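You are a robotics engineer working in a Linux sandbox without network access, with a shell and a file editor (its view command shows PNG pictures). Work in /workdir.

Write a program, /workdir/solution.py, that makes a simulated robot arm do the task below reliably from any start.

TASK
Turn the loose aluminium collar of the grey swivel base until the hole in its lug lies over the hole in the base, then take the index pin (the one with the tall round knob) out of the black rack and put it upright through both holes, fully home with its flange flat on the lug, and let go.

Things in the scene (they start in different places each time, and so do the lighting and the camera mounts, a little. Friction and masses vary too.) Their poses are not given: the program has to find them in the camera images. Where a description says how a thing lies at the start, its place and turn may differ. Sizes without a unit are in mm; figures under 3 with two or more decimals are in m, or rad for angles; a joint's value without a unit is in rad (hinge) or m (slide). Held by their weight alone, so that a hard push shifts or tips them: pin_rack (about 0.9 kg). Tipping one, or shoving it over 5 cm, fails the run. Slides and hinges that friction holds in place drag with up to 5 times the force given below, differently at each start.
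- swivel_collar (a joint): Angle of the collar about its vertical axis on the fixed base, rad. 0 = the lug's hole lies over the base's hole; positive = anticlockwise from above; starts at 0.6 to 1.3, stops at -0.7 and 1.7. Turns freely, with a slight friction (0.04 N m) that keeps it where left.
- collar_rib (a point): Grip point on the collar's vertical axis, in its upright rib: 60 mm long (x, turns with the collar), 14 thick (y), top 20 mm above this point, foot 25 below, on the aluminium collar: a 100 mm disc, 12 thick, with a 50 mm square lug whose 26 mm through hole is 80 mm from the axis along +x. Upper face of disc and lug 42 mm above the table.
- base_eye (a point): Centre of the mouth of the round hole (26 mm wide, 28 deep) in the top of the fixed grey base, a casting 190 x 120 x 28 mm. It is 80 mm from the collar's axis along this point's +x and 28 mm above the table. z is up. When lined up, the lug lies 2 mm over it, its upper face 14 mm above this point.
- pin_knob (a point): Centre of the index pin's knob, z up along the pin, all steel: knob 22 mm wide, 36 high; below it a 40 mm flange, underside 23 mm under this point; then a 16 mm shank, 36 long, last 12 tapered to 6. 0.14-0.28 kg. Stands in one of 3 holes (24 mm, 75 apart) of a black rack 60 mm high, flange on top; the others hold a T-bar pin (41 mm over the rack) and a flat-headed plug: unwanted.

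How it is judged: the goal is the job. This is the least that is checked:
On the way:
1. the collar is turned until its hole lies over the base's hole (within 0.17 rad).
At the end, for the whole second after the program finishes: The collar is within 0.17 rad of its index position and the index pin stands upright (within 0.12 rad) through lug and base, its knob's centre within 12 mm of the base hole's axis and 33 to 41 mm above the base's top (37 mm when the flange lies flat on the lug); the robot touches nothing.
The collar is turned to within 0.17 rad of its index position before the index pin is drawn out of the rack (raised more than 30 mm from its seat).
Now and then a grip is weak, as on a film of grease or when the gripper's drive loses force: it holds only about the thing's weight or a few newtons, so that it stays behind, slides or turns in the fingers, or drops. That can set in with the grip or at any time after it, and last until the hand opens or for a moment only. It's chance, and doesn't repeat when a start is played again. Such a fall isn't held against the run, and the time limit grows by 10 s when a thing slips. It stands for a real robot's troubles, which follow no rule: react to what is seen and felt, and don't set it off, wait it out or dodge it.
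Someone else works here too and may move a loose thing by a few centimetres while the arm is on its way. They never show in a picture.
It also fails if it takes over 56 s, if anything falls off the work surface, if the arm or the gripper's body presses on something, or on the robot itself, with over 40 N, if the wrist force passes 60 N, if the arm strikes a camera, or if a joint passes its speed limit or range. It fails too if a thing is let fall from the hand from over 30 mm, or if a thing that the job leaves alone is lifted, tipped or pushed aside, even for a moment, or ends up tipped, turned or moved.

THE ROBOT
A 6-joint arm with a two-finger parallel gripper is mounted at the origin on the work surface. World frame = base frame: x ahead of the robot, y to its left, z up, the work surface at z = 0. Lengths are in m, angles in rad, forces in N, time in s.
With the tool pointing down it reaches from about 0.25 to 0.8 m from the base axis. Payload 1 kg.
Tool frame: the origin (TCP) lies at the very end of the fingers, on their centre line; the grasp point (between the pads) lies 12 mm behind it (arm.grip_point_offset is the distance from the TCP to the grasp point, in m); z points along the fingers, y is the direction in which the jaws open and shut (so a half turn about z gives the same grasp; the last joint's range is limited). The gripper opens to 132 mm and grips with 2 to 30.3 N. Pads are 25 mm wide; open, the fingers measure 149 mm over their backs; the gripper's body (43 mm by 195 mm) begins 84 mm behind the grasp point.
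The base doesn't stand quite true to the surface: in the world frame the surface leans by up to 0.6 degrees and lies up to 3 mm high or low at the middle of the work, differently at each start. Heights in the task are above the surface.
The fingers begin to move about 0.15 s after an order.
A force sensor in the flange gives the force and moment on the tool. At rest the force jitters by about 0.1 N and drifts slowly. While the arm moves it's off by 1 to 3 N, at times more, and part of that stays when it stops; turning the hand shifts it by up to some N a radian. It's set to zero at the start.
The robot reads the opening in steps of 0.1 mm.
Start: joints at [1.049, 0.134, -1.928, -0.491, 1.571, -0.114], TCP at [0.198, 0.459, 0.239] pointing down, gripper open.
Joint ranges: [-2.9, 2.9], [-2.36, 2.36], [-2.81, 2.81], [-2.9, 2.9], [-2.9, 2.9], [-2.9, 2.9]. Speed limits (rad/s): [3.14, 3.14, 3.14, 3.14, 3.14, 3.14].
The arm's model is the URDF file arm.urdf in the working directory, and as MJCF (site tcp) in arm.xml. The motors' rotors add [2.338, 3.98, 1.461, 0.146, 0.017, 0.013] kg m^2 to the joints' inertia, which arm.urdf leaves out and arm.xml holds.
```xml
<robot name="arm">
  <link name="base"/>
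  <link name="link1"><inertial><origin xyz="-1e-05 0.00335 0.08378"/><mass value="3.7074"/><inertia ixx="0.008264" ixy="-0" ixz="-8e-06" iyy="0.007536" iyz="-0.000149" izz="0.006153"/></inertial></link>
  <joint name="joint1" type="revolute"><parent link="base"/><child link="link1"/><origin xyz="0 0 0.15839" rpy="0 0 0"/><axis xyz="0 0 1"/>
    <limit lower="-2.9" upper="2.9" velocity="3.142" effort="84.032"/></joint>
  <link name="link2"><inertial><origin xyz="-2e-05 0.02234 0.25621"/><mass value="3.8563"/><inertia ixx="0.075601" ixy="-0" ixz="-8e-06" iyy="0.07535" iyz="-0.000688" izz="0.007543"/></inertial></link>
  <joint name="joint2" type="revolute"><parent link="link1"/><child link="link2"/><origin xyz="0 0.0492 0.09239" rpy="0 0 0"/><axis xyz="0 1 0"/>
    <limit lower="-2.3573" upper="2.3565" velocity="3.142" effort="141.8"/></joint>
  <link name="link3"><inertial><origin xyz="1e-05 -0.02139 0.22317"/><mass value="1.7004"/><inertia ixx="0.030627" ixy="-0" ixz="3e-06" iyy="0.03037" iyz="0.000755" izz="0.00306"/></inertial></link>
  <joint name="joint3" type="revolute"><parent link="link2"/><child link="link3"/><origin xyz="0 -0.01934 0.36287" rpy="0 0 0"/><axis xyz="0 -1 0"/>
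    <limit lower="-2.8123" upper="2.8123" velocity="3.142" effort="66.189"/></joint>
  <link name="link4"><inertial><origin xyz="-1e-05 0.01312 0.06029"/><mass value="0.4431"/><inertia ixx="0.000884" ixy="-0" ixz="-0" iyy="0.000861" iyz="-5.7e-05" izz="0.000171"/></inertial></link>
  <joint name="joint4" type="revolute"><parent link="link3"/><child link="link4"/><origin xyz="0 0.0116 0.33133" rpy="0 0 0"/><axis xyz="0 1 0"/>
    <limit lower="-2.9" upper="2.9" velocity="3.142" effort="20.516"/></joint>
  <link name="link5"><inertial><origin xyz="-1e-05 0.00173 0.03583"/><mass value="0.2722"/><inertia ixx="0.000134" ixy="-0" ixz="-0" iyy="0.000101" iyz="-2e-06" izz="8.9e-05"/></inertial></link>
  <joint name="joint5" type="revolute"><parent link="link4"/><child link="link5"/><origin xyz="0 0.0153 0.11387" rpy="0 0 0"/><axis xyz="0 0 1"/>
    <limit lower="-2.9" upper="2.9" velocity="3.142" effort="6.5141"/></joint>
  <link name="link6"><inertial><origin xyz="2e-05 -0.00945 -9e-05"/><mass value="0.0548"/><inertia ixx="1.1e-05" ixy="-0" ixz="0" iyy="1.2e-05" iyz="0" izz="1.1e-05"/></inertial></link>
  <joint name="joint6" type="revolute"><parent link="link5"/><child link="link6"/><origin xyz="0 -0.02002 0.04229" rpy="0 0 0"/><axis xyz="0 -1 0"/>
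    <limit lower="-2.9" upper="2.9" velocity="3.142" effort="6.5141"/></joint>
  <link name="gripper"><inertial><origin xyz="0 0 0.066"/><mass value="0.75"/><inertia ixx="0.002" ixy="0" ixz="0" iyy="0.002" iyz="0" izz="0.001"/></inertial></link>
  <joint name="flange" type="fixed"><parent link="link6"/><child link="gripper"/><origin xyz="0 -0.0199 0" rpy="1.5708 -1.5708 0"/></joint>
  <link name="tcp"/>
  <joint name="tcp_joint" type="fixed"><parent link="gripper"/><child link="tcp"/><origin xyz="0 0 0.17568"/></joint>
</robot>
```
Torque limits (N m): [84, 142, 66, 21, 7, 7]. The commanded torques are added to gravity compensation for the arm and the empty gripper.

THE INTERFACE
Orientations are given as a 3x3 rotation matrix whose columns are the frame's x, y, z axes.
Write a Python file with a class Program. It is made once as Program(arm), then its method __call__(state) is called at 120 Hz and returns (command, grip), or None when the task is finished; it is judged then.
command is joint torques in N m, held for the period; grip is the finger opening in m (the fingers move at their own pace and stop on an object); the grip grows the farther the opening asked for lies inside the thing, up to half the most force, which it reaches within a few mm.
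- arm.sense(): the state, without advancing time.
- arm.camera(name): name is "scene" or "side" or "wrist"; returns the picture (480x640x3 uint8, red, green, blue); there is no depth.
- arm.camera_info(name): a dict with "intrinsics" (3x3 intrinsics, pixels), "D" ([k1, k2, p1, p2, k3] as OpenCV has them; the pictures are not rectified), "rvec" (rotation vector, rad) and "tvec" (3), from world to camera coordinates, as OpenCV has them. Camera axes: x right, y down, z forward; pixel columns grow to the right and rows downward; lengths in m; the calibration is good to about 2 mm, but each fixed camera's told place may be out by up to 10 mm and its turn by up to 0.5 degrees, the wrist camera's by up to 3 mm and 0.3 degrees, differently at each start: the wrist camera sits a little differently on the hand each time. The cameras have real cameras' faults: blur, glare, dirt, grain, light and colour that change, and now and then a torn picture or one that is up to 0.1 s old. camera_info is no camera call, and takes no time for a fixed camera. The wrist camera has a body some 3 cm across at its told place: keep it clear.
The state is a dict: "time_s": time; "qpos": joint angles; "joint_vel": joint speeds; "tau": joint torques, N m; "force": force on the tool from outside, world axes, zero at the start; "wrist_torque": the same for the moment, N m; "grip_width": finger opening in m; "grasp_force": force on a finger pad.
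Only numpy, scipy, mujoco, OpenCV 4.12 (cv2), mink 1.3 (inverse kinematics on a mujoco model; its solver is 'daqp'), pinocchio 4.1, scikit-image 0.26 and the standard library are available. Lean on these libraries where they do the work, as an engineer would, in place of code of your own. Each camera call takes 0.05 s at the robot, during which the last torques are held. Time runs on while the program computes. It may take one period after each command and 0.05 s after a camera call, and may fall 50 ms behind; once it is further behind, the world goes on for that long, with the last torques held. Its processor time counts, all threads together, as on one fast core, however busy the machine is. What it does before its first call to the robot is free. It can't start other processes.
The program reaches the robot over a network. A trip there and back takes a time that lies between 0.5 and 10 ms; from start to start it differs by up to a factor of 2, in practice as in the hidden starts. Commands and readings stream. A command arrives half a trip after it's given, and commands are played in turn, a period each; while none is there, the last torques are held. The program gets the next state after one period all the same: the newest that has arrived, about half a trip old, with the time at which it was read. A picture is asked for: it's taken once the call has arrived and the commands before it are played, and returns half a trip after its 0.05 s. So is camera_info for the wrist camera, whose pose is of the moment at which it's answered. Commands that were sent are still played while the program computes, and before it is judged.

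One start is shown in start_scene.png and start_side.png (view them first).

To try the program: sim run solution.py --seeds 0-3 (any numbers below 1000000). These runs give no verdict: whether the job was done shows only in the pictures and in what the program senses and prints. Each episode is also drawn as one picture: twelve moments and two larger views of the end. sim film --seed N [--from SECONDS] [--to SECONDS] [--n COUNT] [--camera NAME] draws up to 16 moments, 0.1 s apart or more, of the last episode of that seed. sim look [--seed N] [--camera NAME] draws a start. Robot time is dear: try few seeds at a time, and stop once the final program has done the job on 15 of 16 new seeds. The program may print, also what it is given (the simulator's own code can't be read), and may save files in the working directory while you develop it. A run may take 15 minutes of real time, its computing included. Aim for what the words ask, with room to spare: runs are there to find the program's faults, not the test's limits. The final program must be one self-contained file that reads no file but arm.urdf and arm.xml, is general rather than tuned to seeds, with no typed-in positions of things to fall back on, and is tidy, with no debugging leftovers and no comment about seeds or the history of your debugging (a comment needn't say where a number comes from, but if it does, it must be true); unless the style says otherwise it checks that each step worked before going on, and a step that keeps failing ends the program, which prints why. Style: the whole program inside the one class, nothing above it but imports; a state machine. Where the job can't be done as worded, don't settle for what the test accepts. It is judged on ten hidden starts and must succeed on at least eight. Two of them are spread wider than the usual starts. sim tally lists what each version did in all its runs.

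View /workdir/start_scene.png

View /workdir/start_side.png

```bash
cd /workdir; ls -la; cat arm.xml; sim --help; sim run --help; sim film --help; sim look --help; nproc
```

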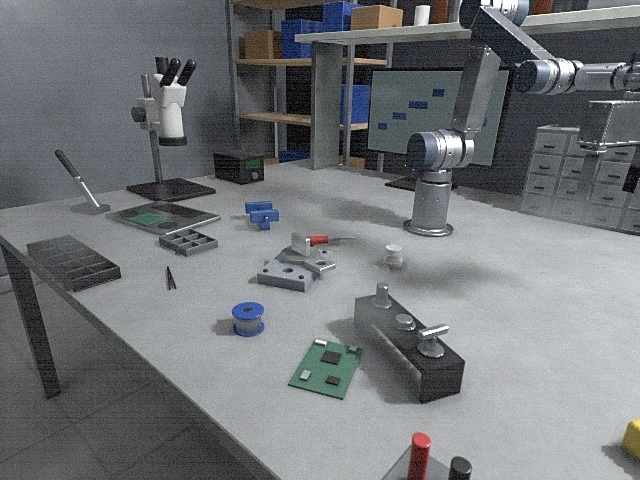

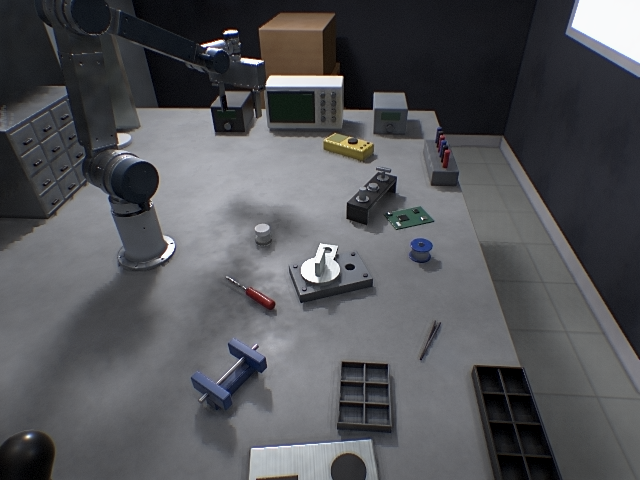

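```text
total 988
drwxr-xr-x  3 agent agent   4096 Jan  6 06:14 .
drwxr-xr-x 23 root  root    4096 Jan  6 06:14 ..
-rw-r--r--  1 agent agent   3039 Jan  1  1970 arm.urdf
-rw-r--r--  1 agent agent   2076 Jan  1  1970 arm.xml
drwxr-xr-x  2 agent agent   4096 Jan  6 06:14 pics
-rw-r--r--  1 agent agent 602088 Jan  1  1970 start_scene.png
-rw-r--r--  1 agent agent 387477 Jan  1  1970 start_side.png
<mujoco model="arm">
  <compiler angle="radian" eulerseq="XYZ"/>
  <worldbody>
    <body name="link1" pos="0 0 0.15839" euler="0 0 0">
      <joint name="joint1" axis="0 0 1" range="-2.9 2.9" armature="2.34"/>
      <inertial pos="-1e-05 0.00335 0.08378" mass="3.7074" fullinertia="0.008264 0.007536 0.006153 -0 -8e-06 -0.000149"/>
      <body name="link2" pos="0 0.0492 0.09239" euler="0 0 0">
        <joint name="joint2" axis="0 1 0" range="-2.3573 2.3565" armature="3.98"/>
        <inertial pos="-2e-05 0.02234 0.25621" mass="3.8563" fullinertia="0.075601 0.07535 0.007543 -0 -8e-06 -0.000688"/>
        <body name="link3" pos="0 -0.01934 0.36287" euler="0 0 0">
          <joint name="joint3" axis="0 -1 0" range="-2.8123 2.8123" armature="1.46"/>
          <inertial pos="1e-05 -0.02139 0.22317" mass="1.7004" fullinertia="0.030627 0.03037 0.00306 -0 3e-06 0.000755"/>
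          <body name="link4" pos="0 0.0116 0.33133" euler="0 0 0">
            <joint name="joint4" axis="0 1 0" range="-2.9 2.9" armature="0.146"/>
            <inertial pos="-1e-05 0.01312 0.06029" mass="0.4431" fullinertia="0.000884 0.000861 0.000171 -0 -0 -5.7e-05"/>
            <body name="link5" pos="0 0.0153 0.11387" euler="0 0 0">
              <joint name="joint5" axis="0 0 1" range="-2.9 2.9" armature="0.0168"/>
              <inertial pos="-1e-05 0.00173 0.03583" mass="0.2722" fullinertia="0.000134 0.000101 8.9e-05 -0 -0 -2e-06"/>
              <body name="link6" pos="0 -0.02002 0.04229" euler="0 0 0">
                <joint name="joint6" axis="0 -1 0" range="-2.9 2.9" armature="0.0132"/>
                <inertial pos="2e-05 -0.00945 -9e-05" mass="0.0548" fullinertia="1.1e-05 1.2e-05 1.1e-05 -0 0 0"/>
                <body name="gripper" pos="0 -0.0199 0" euler="1.5708 -1.5708 0">
                  <inertial pos="0 0 0.066" mass="0.75" diaginertia="0.002 0.002 0.001"/>
                  <site name="tcp" pos="0 0 0.17568"/>
                </body>
              </body>
            </body>
          </body>
        </body>
      </body>
    </body>
  </worldbody>
</mujoco>usage: sim [-h] {run,look,film,tally} ...

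positional arguments:
  {run,look,film,tally}

options:
  -h, --help            show this help message and exit
usage: sim run [-h] [--seeds SEEDS] [--film] program

positional arguments:
  program

options:
  -h, --help     show this help message and exit
  --seeds SEEDS
  --film
usage: sim film [-h] [--seed SEED] [--from START] [--to STOP] [--n N]
                [--camera CAMERA]

options:
  -h, --help       show this help message and exit
  --seed SEED
  --from START
  --to STOP
  --n N
  --camera CAMERA
usage: sim look [-h] [--seed SEED] [--camera CAMERA]

options:
  -h, --help       show this help message and exit
  --seed SEED
  --camera CAMERA
4
```

```bash
cd /workdir; for s in 0 1 2 3 4 5; do sim look --seed $s; done; sim look --seed 0 --camera wrist; ls pics; which python python3; python3 -c "import cv2,mujoco,mink,pinocchio;print(cv2.__version__,mujoco.__version__)"; sim tally
```

```text
picture: /workdir/pics/look_1.png
picture: /workdir/pics/look_2.png
picture: /workdir/pics/look_3.png
picture: /workdir/pics/look_4.png
picture: /workdir/pics/look_5.png
picture: /workdir/pics/look_6.png
picture: /workdir/pics/look_7.png
look_1.png
look_2.png
look_3.png
look_4.png
look_5.png
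look_6.png
look_7.png
/bin/python
/bin/python3
4.12.0 3.10.0
no runs yet
```

```bash
cd /workdir; python3 -c "
import cv2,numpy as np
ims=[cv2.imread(f'pics/look_{i}.png') for i in range(1,8)]
print([i.shape for i in ims])
"
```

View /workdir/pics/look_2.png

View /workdir/pics/look_7.png

```text
[(480, 640, 3), (480, 640, 3), (480, 640, 3), (480, 640, 3), (480, 640, 3), (480, 640, 3), (480, 640, 3)]
```

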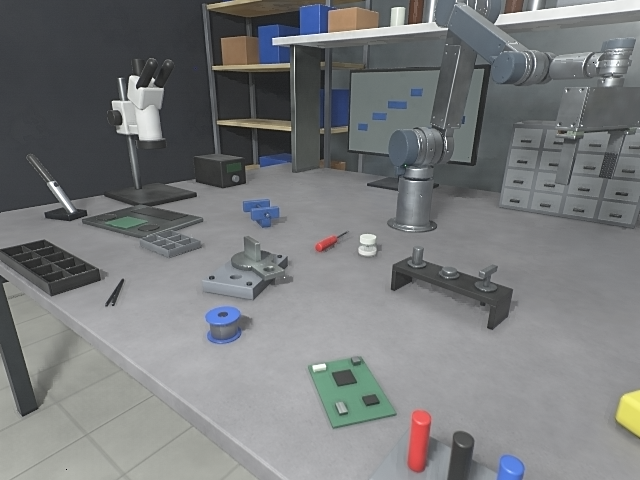

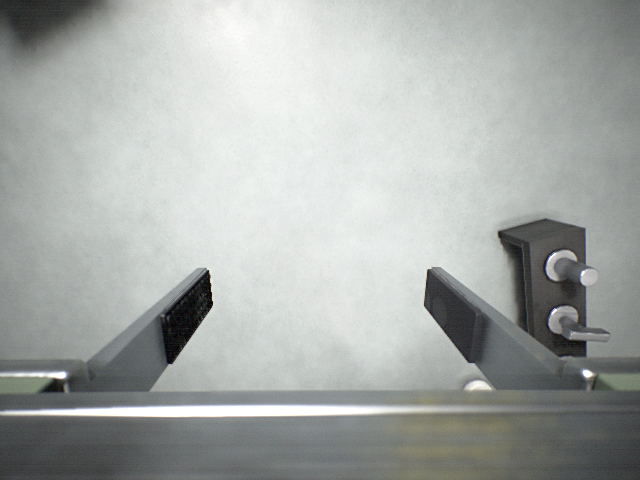

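```bash
cd /workdir; for s in 0 1 2 3 4 5 6 7 8 9 10 11; do sim look --seed $s --camera side; done >/dev/null; python3 -c "
import cv2,numpy as np
ims=[cv2.imread(f'pics/look_{i}.png')[100:400,150:550] for i in range(8,20)]
cv2.imwrite('m.png',np.vstack([np.hstack(ims[i:i+4]) for i in (0,4,8)]))
ims=[cv2.imread(f'pics/look_{i}.png') for i in range(1,7)]
cv2.imwrite('m2.png',np.vstack([np.hstack(ims[i:i+3]) for i in (0,3)]))
"
```

View /workdir/m.png

View /workdir/m2.png

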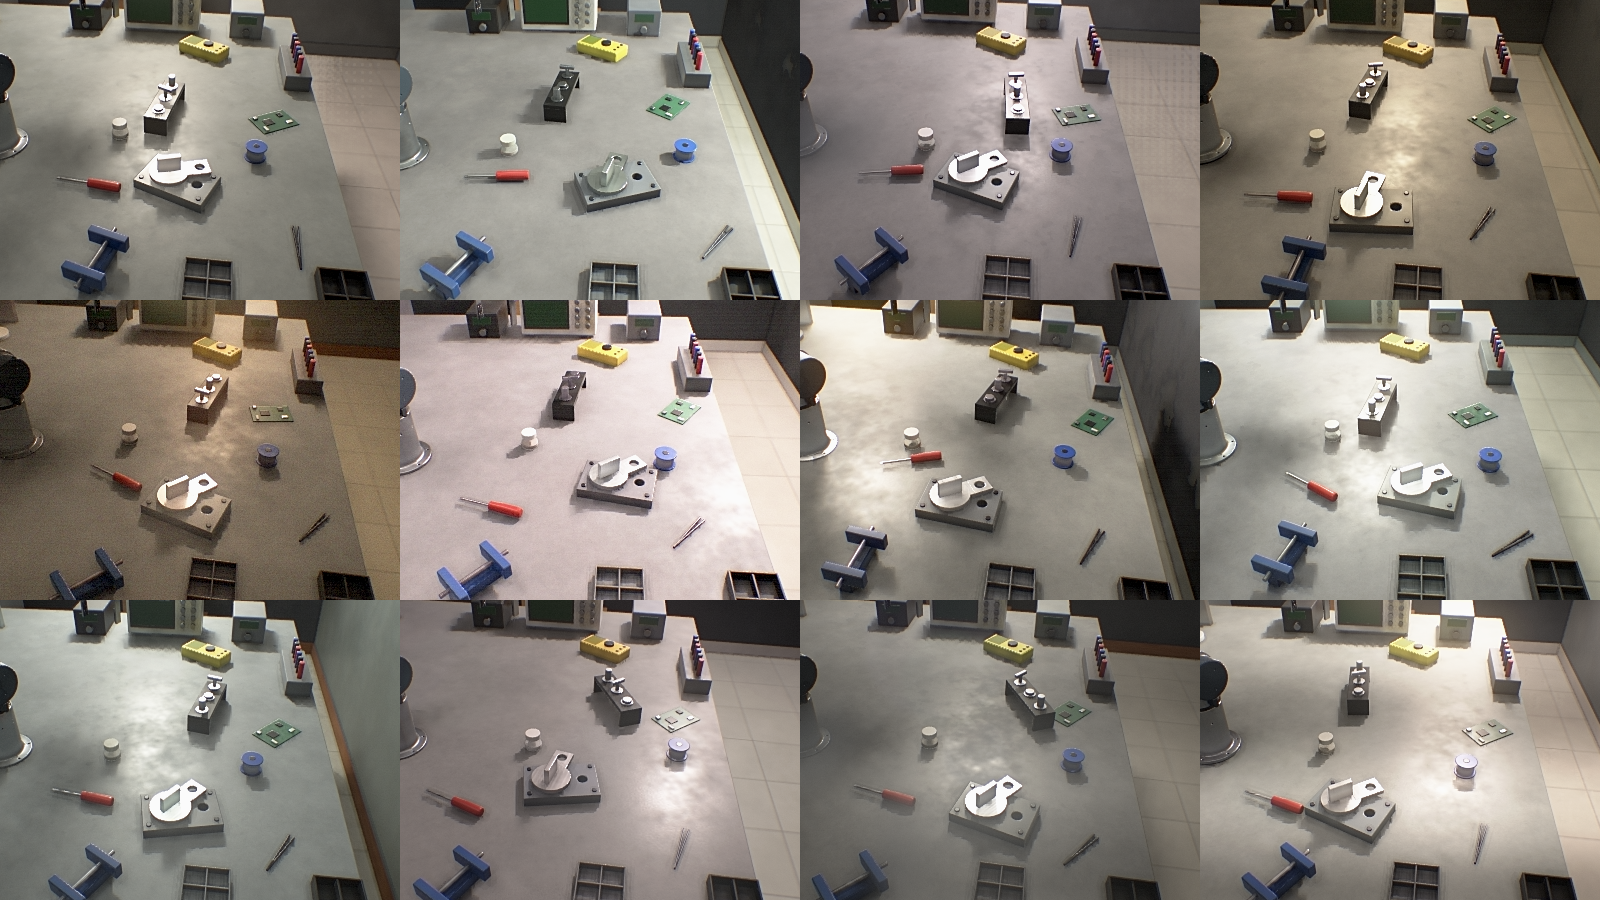

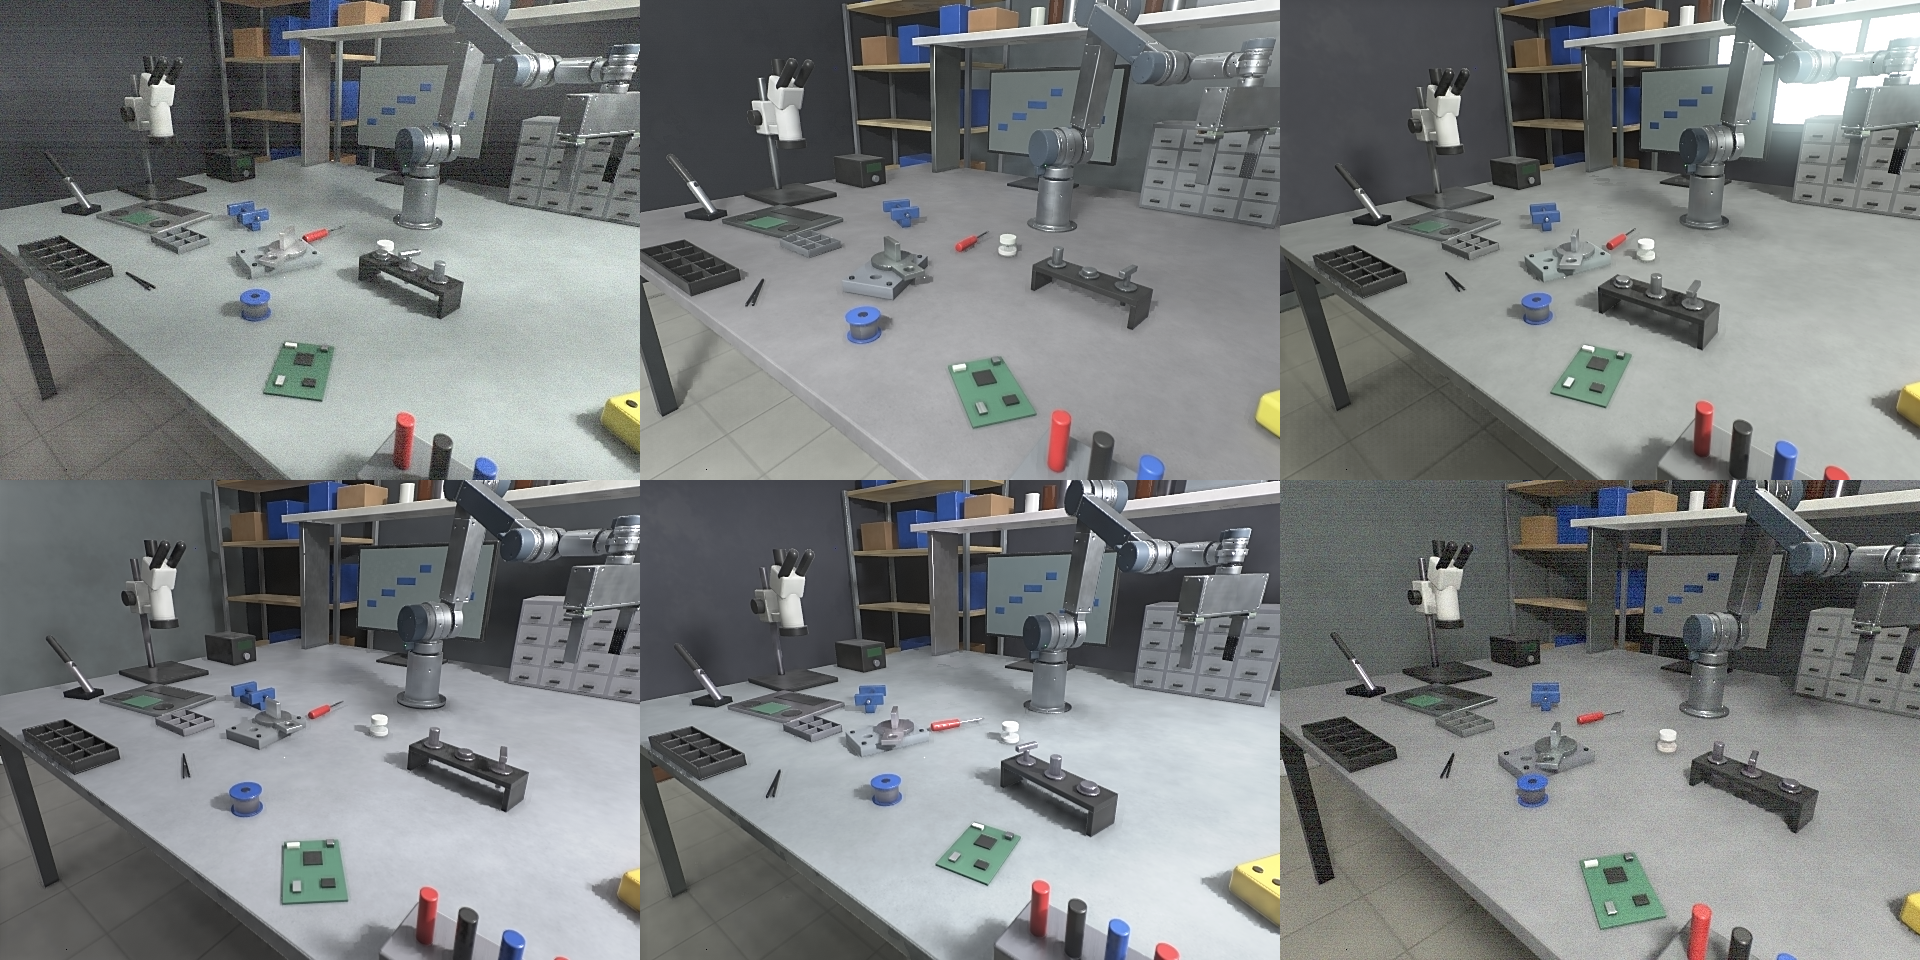

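```bash
cd /workdir; mkdir -p dev data; cat > dev/p0.py <<'E'
import numpy as np, cv2, mujoco
np.set_printoptions(precision=4,suppress=True)
class Program:
    def __init__(s,arm):
        s.arm=arm; m=mujoco.MjModel.from_xml_path('arm.xml'); d=mujoco.MjData(m)
        st=arm.sense(); print(st, arm.grip_point_offset, [a for a in dir(arm) if a[0]!='_'])
        d.qpos[:]=st['qpos']; mujoco.mj_forward(m,d); R=d.site_xmat[0].reshape(3,3); p=d.site_xpos[0]; print(R,p)
        for n in ('scene','side','wrist'):
            c=arm.camera_info(n); Rc=cv2.Rodrigues(np.array(c['rvec']))[0]; pc=-Rc.T@np.array(c['tvec']).ravel()
            print(n,c,pc)
        print(R.T@Rc.T,R.T@(pc-p))
    def __call__(s,st): return None
E
sim run dev/p0.py --seeds 0-1
```

```text
seed 0: ran (1.3 s)
  peaks (forces smoothed over 0.04 s; joint_speed as a share of its limit): {'wrist_N': 0.05, 'joint_speed': 0.0}
  printed:
    {'time_s': 0.0, 'qpos': array([ 1.0492,  0.1345, -1.9293, -0.4906,  1.5708, -0.1138]), 'joint_vel': array([ 0.0004, -0.0002, -0.0007, -0.0003, -0.0006, -0.    ]), 'tau': array([ -0.0152, -12.3651,   9.5381,  -1.9423,  -0.0039,   0.0027]), 'force': array([0., 0., 0.]), 'wrist_torque': array([-0.    , -0.0004,  0.0003]), 'grasp_force': 0.0, 'grip_width': 0.131757} 0.0115 ['MotionError', 'camera', 'camera_info', 'grip_point_offset', 'sense']
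    [[ 0.3966  0.918  -0.0012]
     [ 0.918  -0.3966 -0.0021]
     [-0.0024 -0.0003 -1.    ]] [0.198  0.4585 0.2376]
    scene {'intrinsics': array([[409.8,   0. , 316.8],
           [  0. , 409.8, 245.8],
           [  0. ,   0. ,   1. ]]), 'D': array([0.05, 0.  , 0.  , 0.  , 0.  ]), 'rvec': array([ 0.9408,  2.0749, -1.3744]), 'tvec': array([ 0.3264, -0.0684,  1.3627])} [1.1927 0.5828 0.4538]
    side {'intrinsics': array([[432.1133,   0.    , 324.1533],
           [  0.    , 431.5667, 239.7867],
           [  0.    ,   0.    ,   1.    ]]), 'D': array([-0.0562,  0.0644,  0.0006,  0.0008, -0.0208]), 'rvec': array([ 2.1957,  0.127 , -0.0573]), 'tvec': array([-0.5023,  0.016 ,  1.2459])} [ 0.6075 -0.9363  0.7476]
    wrist {'intrinsics': array([[269.04,   0.  , 313.42],
           [  0.  , 288.32, 237.1 ],
           [  0.  ,   0.  ,   1.  ]]), 'D': array([0., 0., 0., 0., 0.]), 'rvec': array([-2.8346,  0.5848,  0.0744]), 'tvec': array([0.0026, 0.4509, 0.5229])} [0.2221 0.5215 0.3942]
    [[ 0.0008 -0.9691 -0.2467]
     [ 1.      0.0008  0.0002]
     [ 0.     -0.2467  0.9691]] [ 0.0671 -0.0029 -0.1567]
seed 1: ran (1.3 s)
  peaks (forces smoothed over 0.04 s; joint_speed as a share of its limit): {'wrist_N': 0.06, 'joint_speed': 0.0}
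  printed:
    {'time_s': 0.0, 'qpos': array([ 1.0492,  0.1345, -1.9293, -0.4906,  1.5708, -0.1138]), 'joint_vel': array([-0.0001,  0.0001, -0.0006, -0.    ,  0.0008,  0.0006]), 'tau': array([ -0.0989, -12.2255,   9.5861,  -1.9476,   0.0006,   0.0063]), 'force': array([0., 0., 0.]), 'wrist_torque': array([0.0048, 0.0032, 0.0018]), 'grasp_force': 0.0, 'grip_width': 0.131757} 0.0115 ['MotionError', 'camera', 'camera_info', 'grip_point_offset', 'sense']
    [[ 0.3966  0.918  -0.0012]
     [ 0.918  -0.3966 -0.0021]
     [-0.0024 -0.0003 -1.    ]] [0.198  0.4585 0.2376]
    scene {'intrinsics': array([[409.8,   0. , 316.8],
           [  0. , 409.8, 245.8],
           [  0. ,   0. ,   1. ]]), 'D': array([0.05, 0.  , 0.  , 0.  , 0.  ]), 'rvec': array([ 0.9523,  2.0266, -1.3946]), 'tvec': array([ 0.3165, -0.0732,  1.347 ])} [1.2009 0.563  0.401 ]
    side {'intrinsics': array([[432.1133,   0.    , 324.1533],
           [  0.    , 431.5667, 239.7867],
           [  0.    ,   0.    ,   1.    ]]), 'D': array([-0.0562,  0.0644,  0.0006,  0.0008, -0.0208]), 'rvec': array([ 2.2198,  0.0823, -0.0858]), 'tvec': array([-0.5027,  0.0369,  1.2448])} [ 0.6131 -0.9175  0.7655]
    wrist {'intrinsics': array([[269.04,   0.  , 313.42],
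           [  0.  , 288.32, 237.1 ],
           [  0.  ,   0.  ,   1.  ]]), 'D': array([0., 0., 0., 0., 0.]), 'rvec': array([-2.8346,  0.5848,  0.0744]), 'tvec': array([0.0026, 0.4509, 0.5229])} [0.2221 0.5215 0.3942]
    [[ 0.0008 -0.9691 -0.2467]
     [ 1.      0.0008  0.0002]
     [ 0.     -0.2467  0.9691]] [ 0.0671 -0.0029 -0.1568]
2 run
```

```bash
cd /workdir; cat > dev/p1.py <<'E'
import numpy as np, cv2, mujoco, pickle, time
from scipy.spatial.transform import Rotation as Ro
np.set_printoptions(precision=4,suppress=True)
class Program:
    def __init__(s,arm):
        s.arm=arm; s.m=mujoco.MjModel.from_xml_path('arm.xml'); s.m.opt.gravity[:]=0; s.d=mujoco.MjData(s.m)
        s.st=arm.sense(); s.qd=s.st['qpos'].copy(); s.vd=np.zeros(6); s.ad=np.zeros(6); s.I=np.zeros(6); s.g=.132
        s.log=[]; s.pics=[]; s.gen=s.run()
    def fk(s,q):
        s.d.qpos[:]=q; mujoco.mj_kinematics(s.m,s.d); mujoco.mj_comPos(s.m,s.d); return s.d.site_xpos[0].copy(), s.d.site_xmat[0].reshape(3,3).copy()
    def ik(s,p,yaw):
        c,n=np.cos(yaw),np.sin(yaw); R=np.array([[c,n,0],[n,-c,0],[0,0,-1]]); q=s.qd.copy()
        for i in range(100):
            pp,RR=s.fk(q); J=np.zeros((6,6)); mujoco.mj_jacSite(s.m,s.d,J[:3],J[3:],0)
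            e=np.r_[p-pp,Ro.from_matrix(R@RR.T).as_rotvec()]; dq=np.linalg.solve(J,e); q+=dq*min(1,.2/abs(dq).max())
            if abs(e).max()<1e-6: break
        return q
    def go(s,p,yaw,T):
        q1=s.ik(np.array(p),yaw); q0=s.qd.copy(); n=int(T*120)
        for i in range(1,n+1):
            u=i/n; s.qd=q0+(q1-q0)*(10*u**3-15*u**4+6*u**5); s.vd=(q1-q0)*(30*u**2-60*u**3+30*u**4)/T; s.ad=(q1-q0)*(60*u-180*u*u+120*u**3)/T/T
            yield
        for i in range(40): yield
    def pic(s,n):
        im=s.arm.camera(n); s.pics.append((n,im,s.arm.camera_info(n),s.st['qpos'].copy(),s.st['time_s']))
    def run(s):
        s.pic('scene'); s.pic('side'); yield
        for p,y,T in [((.47,.03,.33),0,1.6),((.46,-.10,.14),0,1.2),((.48,-.13,.12),1.2,1.1),((.53,.17,.16),1.5,1.2),((.50,.2,.16),0,1.2)]:
            yield from s.go(p,y,T); s.pic('wrist')
            for i in range(5): yield
        pickle.dump((s.pics,s.log),open('data/a_%d.pkl'%(time.time()*1000),'wb'))
    def __call__(s,st):
        s.st=st
        try: next(s.gen)
        except StopIteration: return None
        q,v=st['qpos'],st['joint_vel']; s.d.qpos[:]=q; s.d.qvel[:]=s.vd; mujoco.mj_forward(s.m,s.d)
        M=np.zeros((6,6))
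        for i in range(6): mujoco.mj_mulM(s.m,s.d,M[i],np.eye(6)[i])
        e=s.qd-s.vd*.012-q; w=20
        s.I+=M@(e*w*w*4/120)
        tau=M@(s.ad+w*w*e+1.6*w*(s.vd-v))+s.d.qfrc_bias+s.I
        s.log.append(np.r_[st['time_s'],q,v,s.qd,s.vd,tau,M@s.ad+s.d.qfrc_bias,st['force'],st['tau']])
        return tau,s.g
E
sim run dev/p1.py --seeds 0-1; ls data; python3 -c "import matplotlib"
```

```text
seed 0: ran (9.86 s)
  peaks (forces smoothed over 0.04 s; joint_speed as a share of its limit): {'wrist_N': 1.03, 'joint_speed': 0.8}
seed 1: ran (9.86 s)
  peaks (forces smoothed over 0.04 s; joint_speed as a share of its limit): {'wrist_N': 1.04, 'joint_speed': 0.8}
seed 0 drawn, picture: /workdir/pics/film_4_0.png
seed 1 drawn, picture: /workdir/pics/film_4_1.png
2 run
a_1799216334527.pkl
a_1799216334661.pkl
Traceback (most recent call last):
  File "<string>", line 1, in <module>
    import matplotlib
ModuleNotFoundError: No module named 'matplotlib'
```

```bash
cd /workdir; cat > dev/plot.py <<'E'
import numpy as np, cv2
def plot(t,rows,fn,W=1500,H=170):
    out=[]
    for name,Y in rows:
        Y=np.array(Y).reshape(len(t),-1); im=np.full((H,W,3),255,np.uint8); lo,hi=Y.min(),Y.max()+1e-9
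        y0=int((hi)/(hi-lo)*(H-10)+5); cv2.line(im,(0,y0),(W,y0),(200,200,200))
        for k in range(int(t[0])+1,int(t[-1])+1):
            x=int((k-t[0])/(t[-1]-t[0])*W); cv2.line(im,(x,0),(x,H),(225,225,225)); cv2.putText(im,str(k),(x,H-3),0,.35,(0,0,0))
        for j in range(Y.shape[1]):
            P=np.c_[(t-t[0])/(t[-1]-t[0])*W,(hi-Y[:,j])/(hi-lo)*(H-10)+5].astype(np.int32)
            cv2.polylines(im,[P],False,[(0,0,255),(0,160,0),(255,0,0),(0,160,200),(200,0,200),(0,0,0)][j%6])
        cv2.putText(im,f'{name} [{lo:.4g},{hi:.4g}]',(5,14),0,.5,(0,0,0)); im[-1]=0; out.append(im)
    cv2.imwrite(fn,np.vstack(out))
E
python3 - <<'E'
import pickle,glob,sys,numpy as np,cv2
sys.path.insert(0,'dev'); from plot import plot
fs=sorted(glob.glob('data/a_*')); rows=[]
for f in fs:
    pics,log=pickle.load(open(f,'rb')); rows.append(np.hstack([p[1][...,::-1] for p in pics[2:5]])); rows.append(np.hstack([p[1][...,::-1] for p in pics[5:]+pics[1:2]]))
cv2.imwrite('m.png',np.vstack(rows))
L=np.array(log); t=L[:,0]; q,v,qd,vd,tau,ff=[L[:,1+6*i:7+6*i] for i in range(6)]
plot(t,[('e123',(qd-vd*.012-q)[:,:3]),('e456',(qd-vd*.012-q)[:,3:]),('v',v),('fb123',(tau-ff)[:,:3]),('fb456',(tau-ff)[:,3:]),('F',L[:,37:40])],'m2.png')
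print(np.unique(np.diff(t).round(4),return_counts=True))
E
```

View /workdir/m.png

View /workdir/m2.png

```text
(array([0.0083, 0.0084, 0.0583, 0.0584, 0.0666, 0.0667, 0.1083]), array([650, 325,   1,   1,   1,   2,   1]))
```

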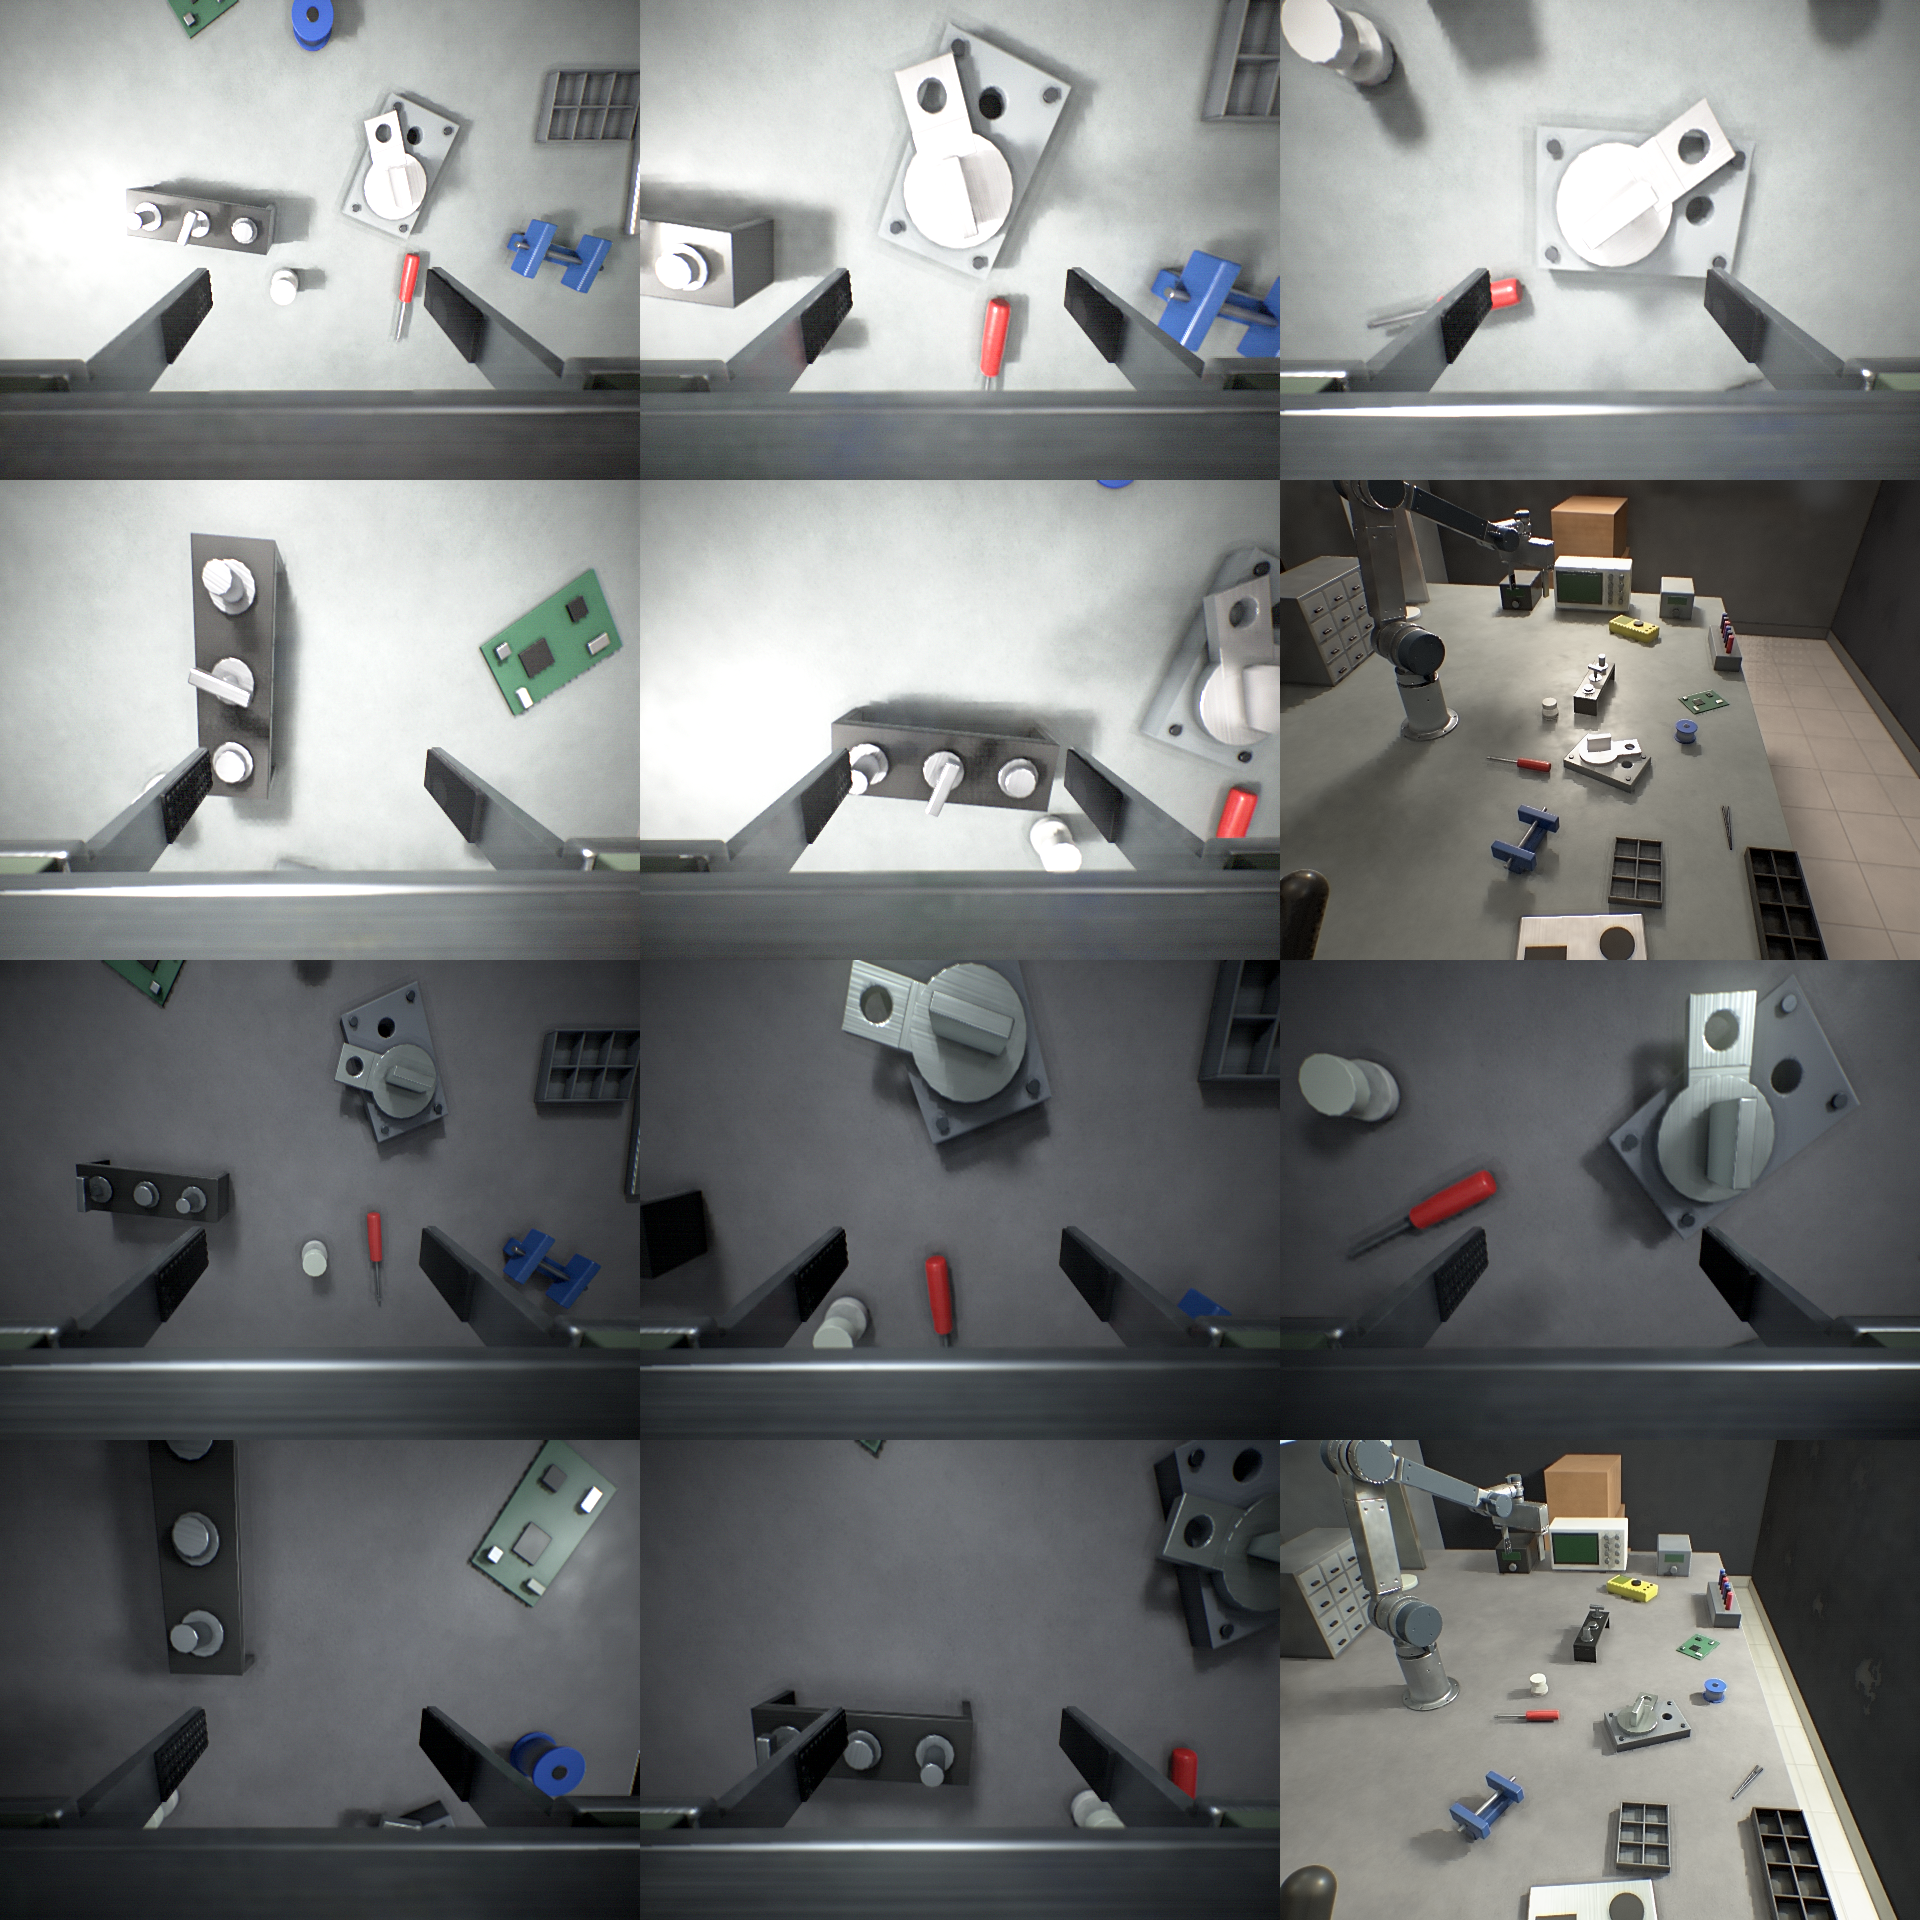

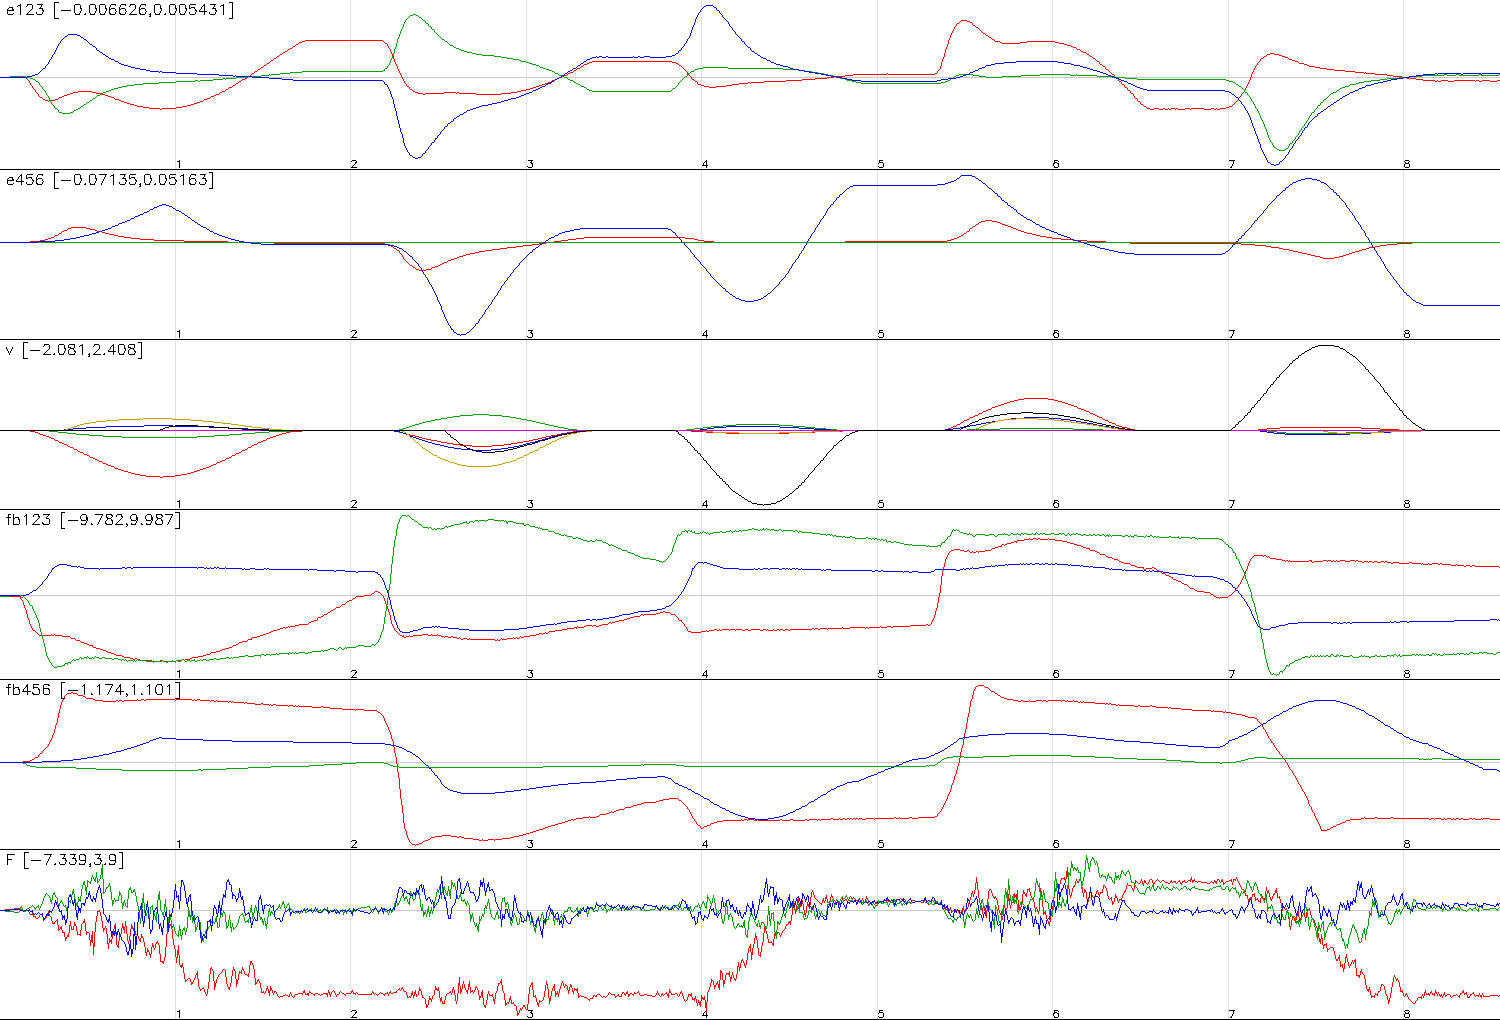

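```bash
cd /workdir; python3 - <<'E'
import pickle,glob,sys,numpy as np,cv2
np.set_printoptions(precision=3,suppress=True)
fs=sorted(glob.glob('data/a_*'))
P=[]
for f in fs:
    pics,log=pickle.load(open(f,'rb'));P.append(pics)
    L=np.array(log); t=L[:,0]; q,v,qd,vd,tau,ff=[L[:,1+6*i:7+6*i] for i in range(6)]
    for j in range(6):
        k=(abs(v[:,j])>.03)&(abs(v[:,j]-vd[:,j])<.3*abs(vd[:,j]))
        if k.sum()<5: continue
        A=np.c_[np.sign(v[k,j]),v[k,j],np.ones(k.sum())]; x=np.linalg.lstsq(A,(tau-ff)[k,j],rcond=None)[0]; print(j,x,np.std(A@x-(tau-ff)[k,j]))
    print('noise',q[-30:].std(0)*1e3,v[-30:].std(0))
def ortho(p,z,c,half=.14,res=.0004):
    n,im,ci=p[:3]; g=np.arange(-half,half,res); X,Y=np.meshgrid(c[0]+g,c[1]-g)
    uv=cv2.projectPoints(np.c_[X.ravel(),Y.ravel(),np.full(X.size,z)],ci['rvec'],ci['tvec'],ci['intrinsics'],ci['D'])[0].reshape(*X.shape,2).astype(np.float32)
    return cv2.remap(im[...,::-1].copy(),uv,None,cv2.INTER_CUBIC)
a=np.hstack([ortho(P[0][3],.028,(.52,-.12)),ortho(P[0][4],.042,(.52,-.12)),ortho(P[0][5],.06,(.53,.2))])
b=np.hstack([ortho(P[1][4],.028,(.62,-.12)),ortho(P[1][4],.042,(.62,-.12)),ortho(P[1][6],.06,(.49,.24))])
cv2.imwrite('m.png',np.vstack([a,cv2.convertScaleAbs(b,alpha=1.7)]))
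E
```

View /workdir/m.png

```text
0 [4.087 3.099 0.036] 0.19604216406479374
1 [7.452 3.701 0.047] 0.36702168840075233
2 [ 3.265  1.78  -0.027] 0.1742890900208357
3 [ 0.822  0.278 -0.007] 0.048682250956162645
5 [ 0.303  0.241 -0.004] 0.01438274569230525
noise [0.006 0.006 0.005 0.03  0.007 0.007] [0. 0. 0. 0. 0. 0.]
0 [4.084 3.103 0.036] 0.19331088229211987
1 [7.449 3.699 0.047] 0.36745244816237654
2 [ 3.266  1.78  -0.028] 0.1738679143519403
3 [ 0.823  0.277 -0.008] 0.04897575644473519
5 [ 0.302  0.241 -0.004] 0.014348086410156249
noise [0.006 0.006 0.007 0.023 0.008 0.005] [0.    0.    0.    0.001 0.    0.   ]
```

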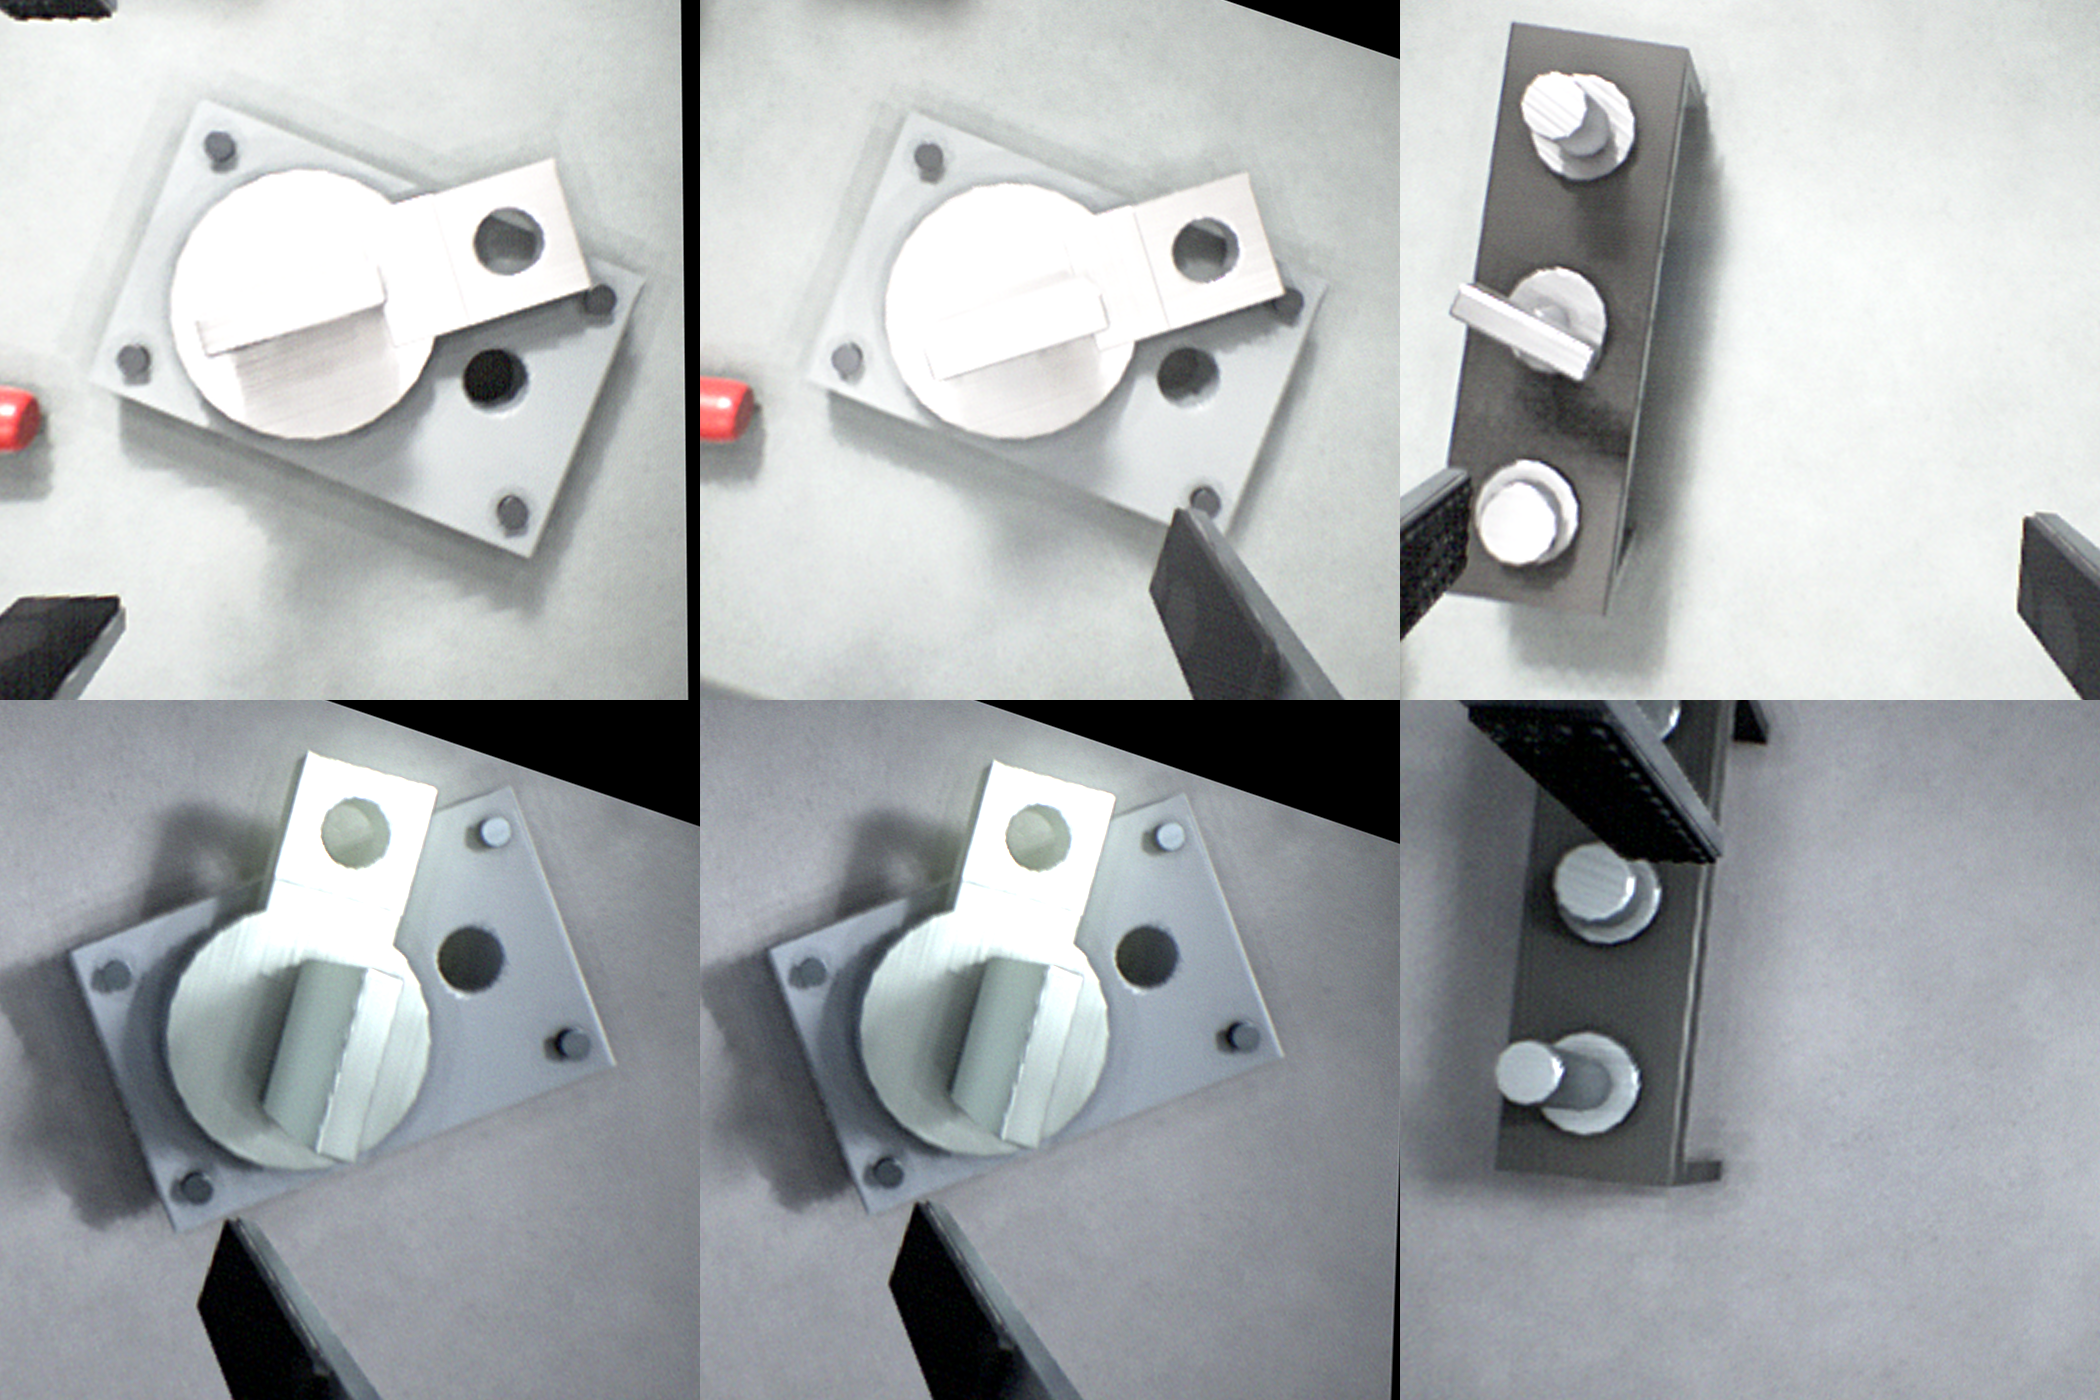

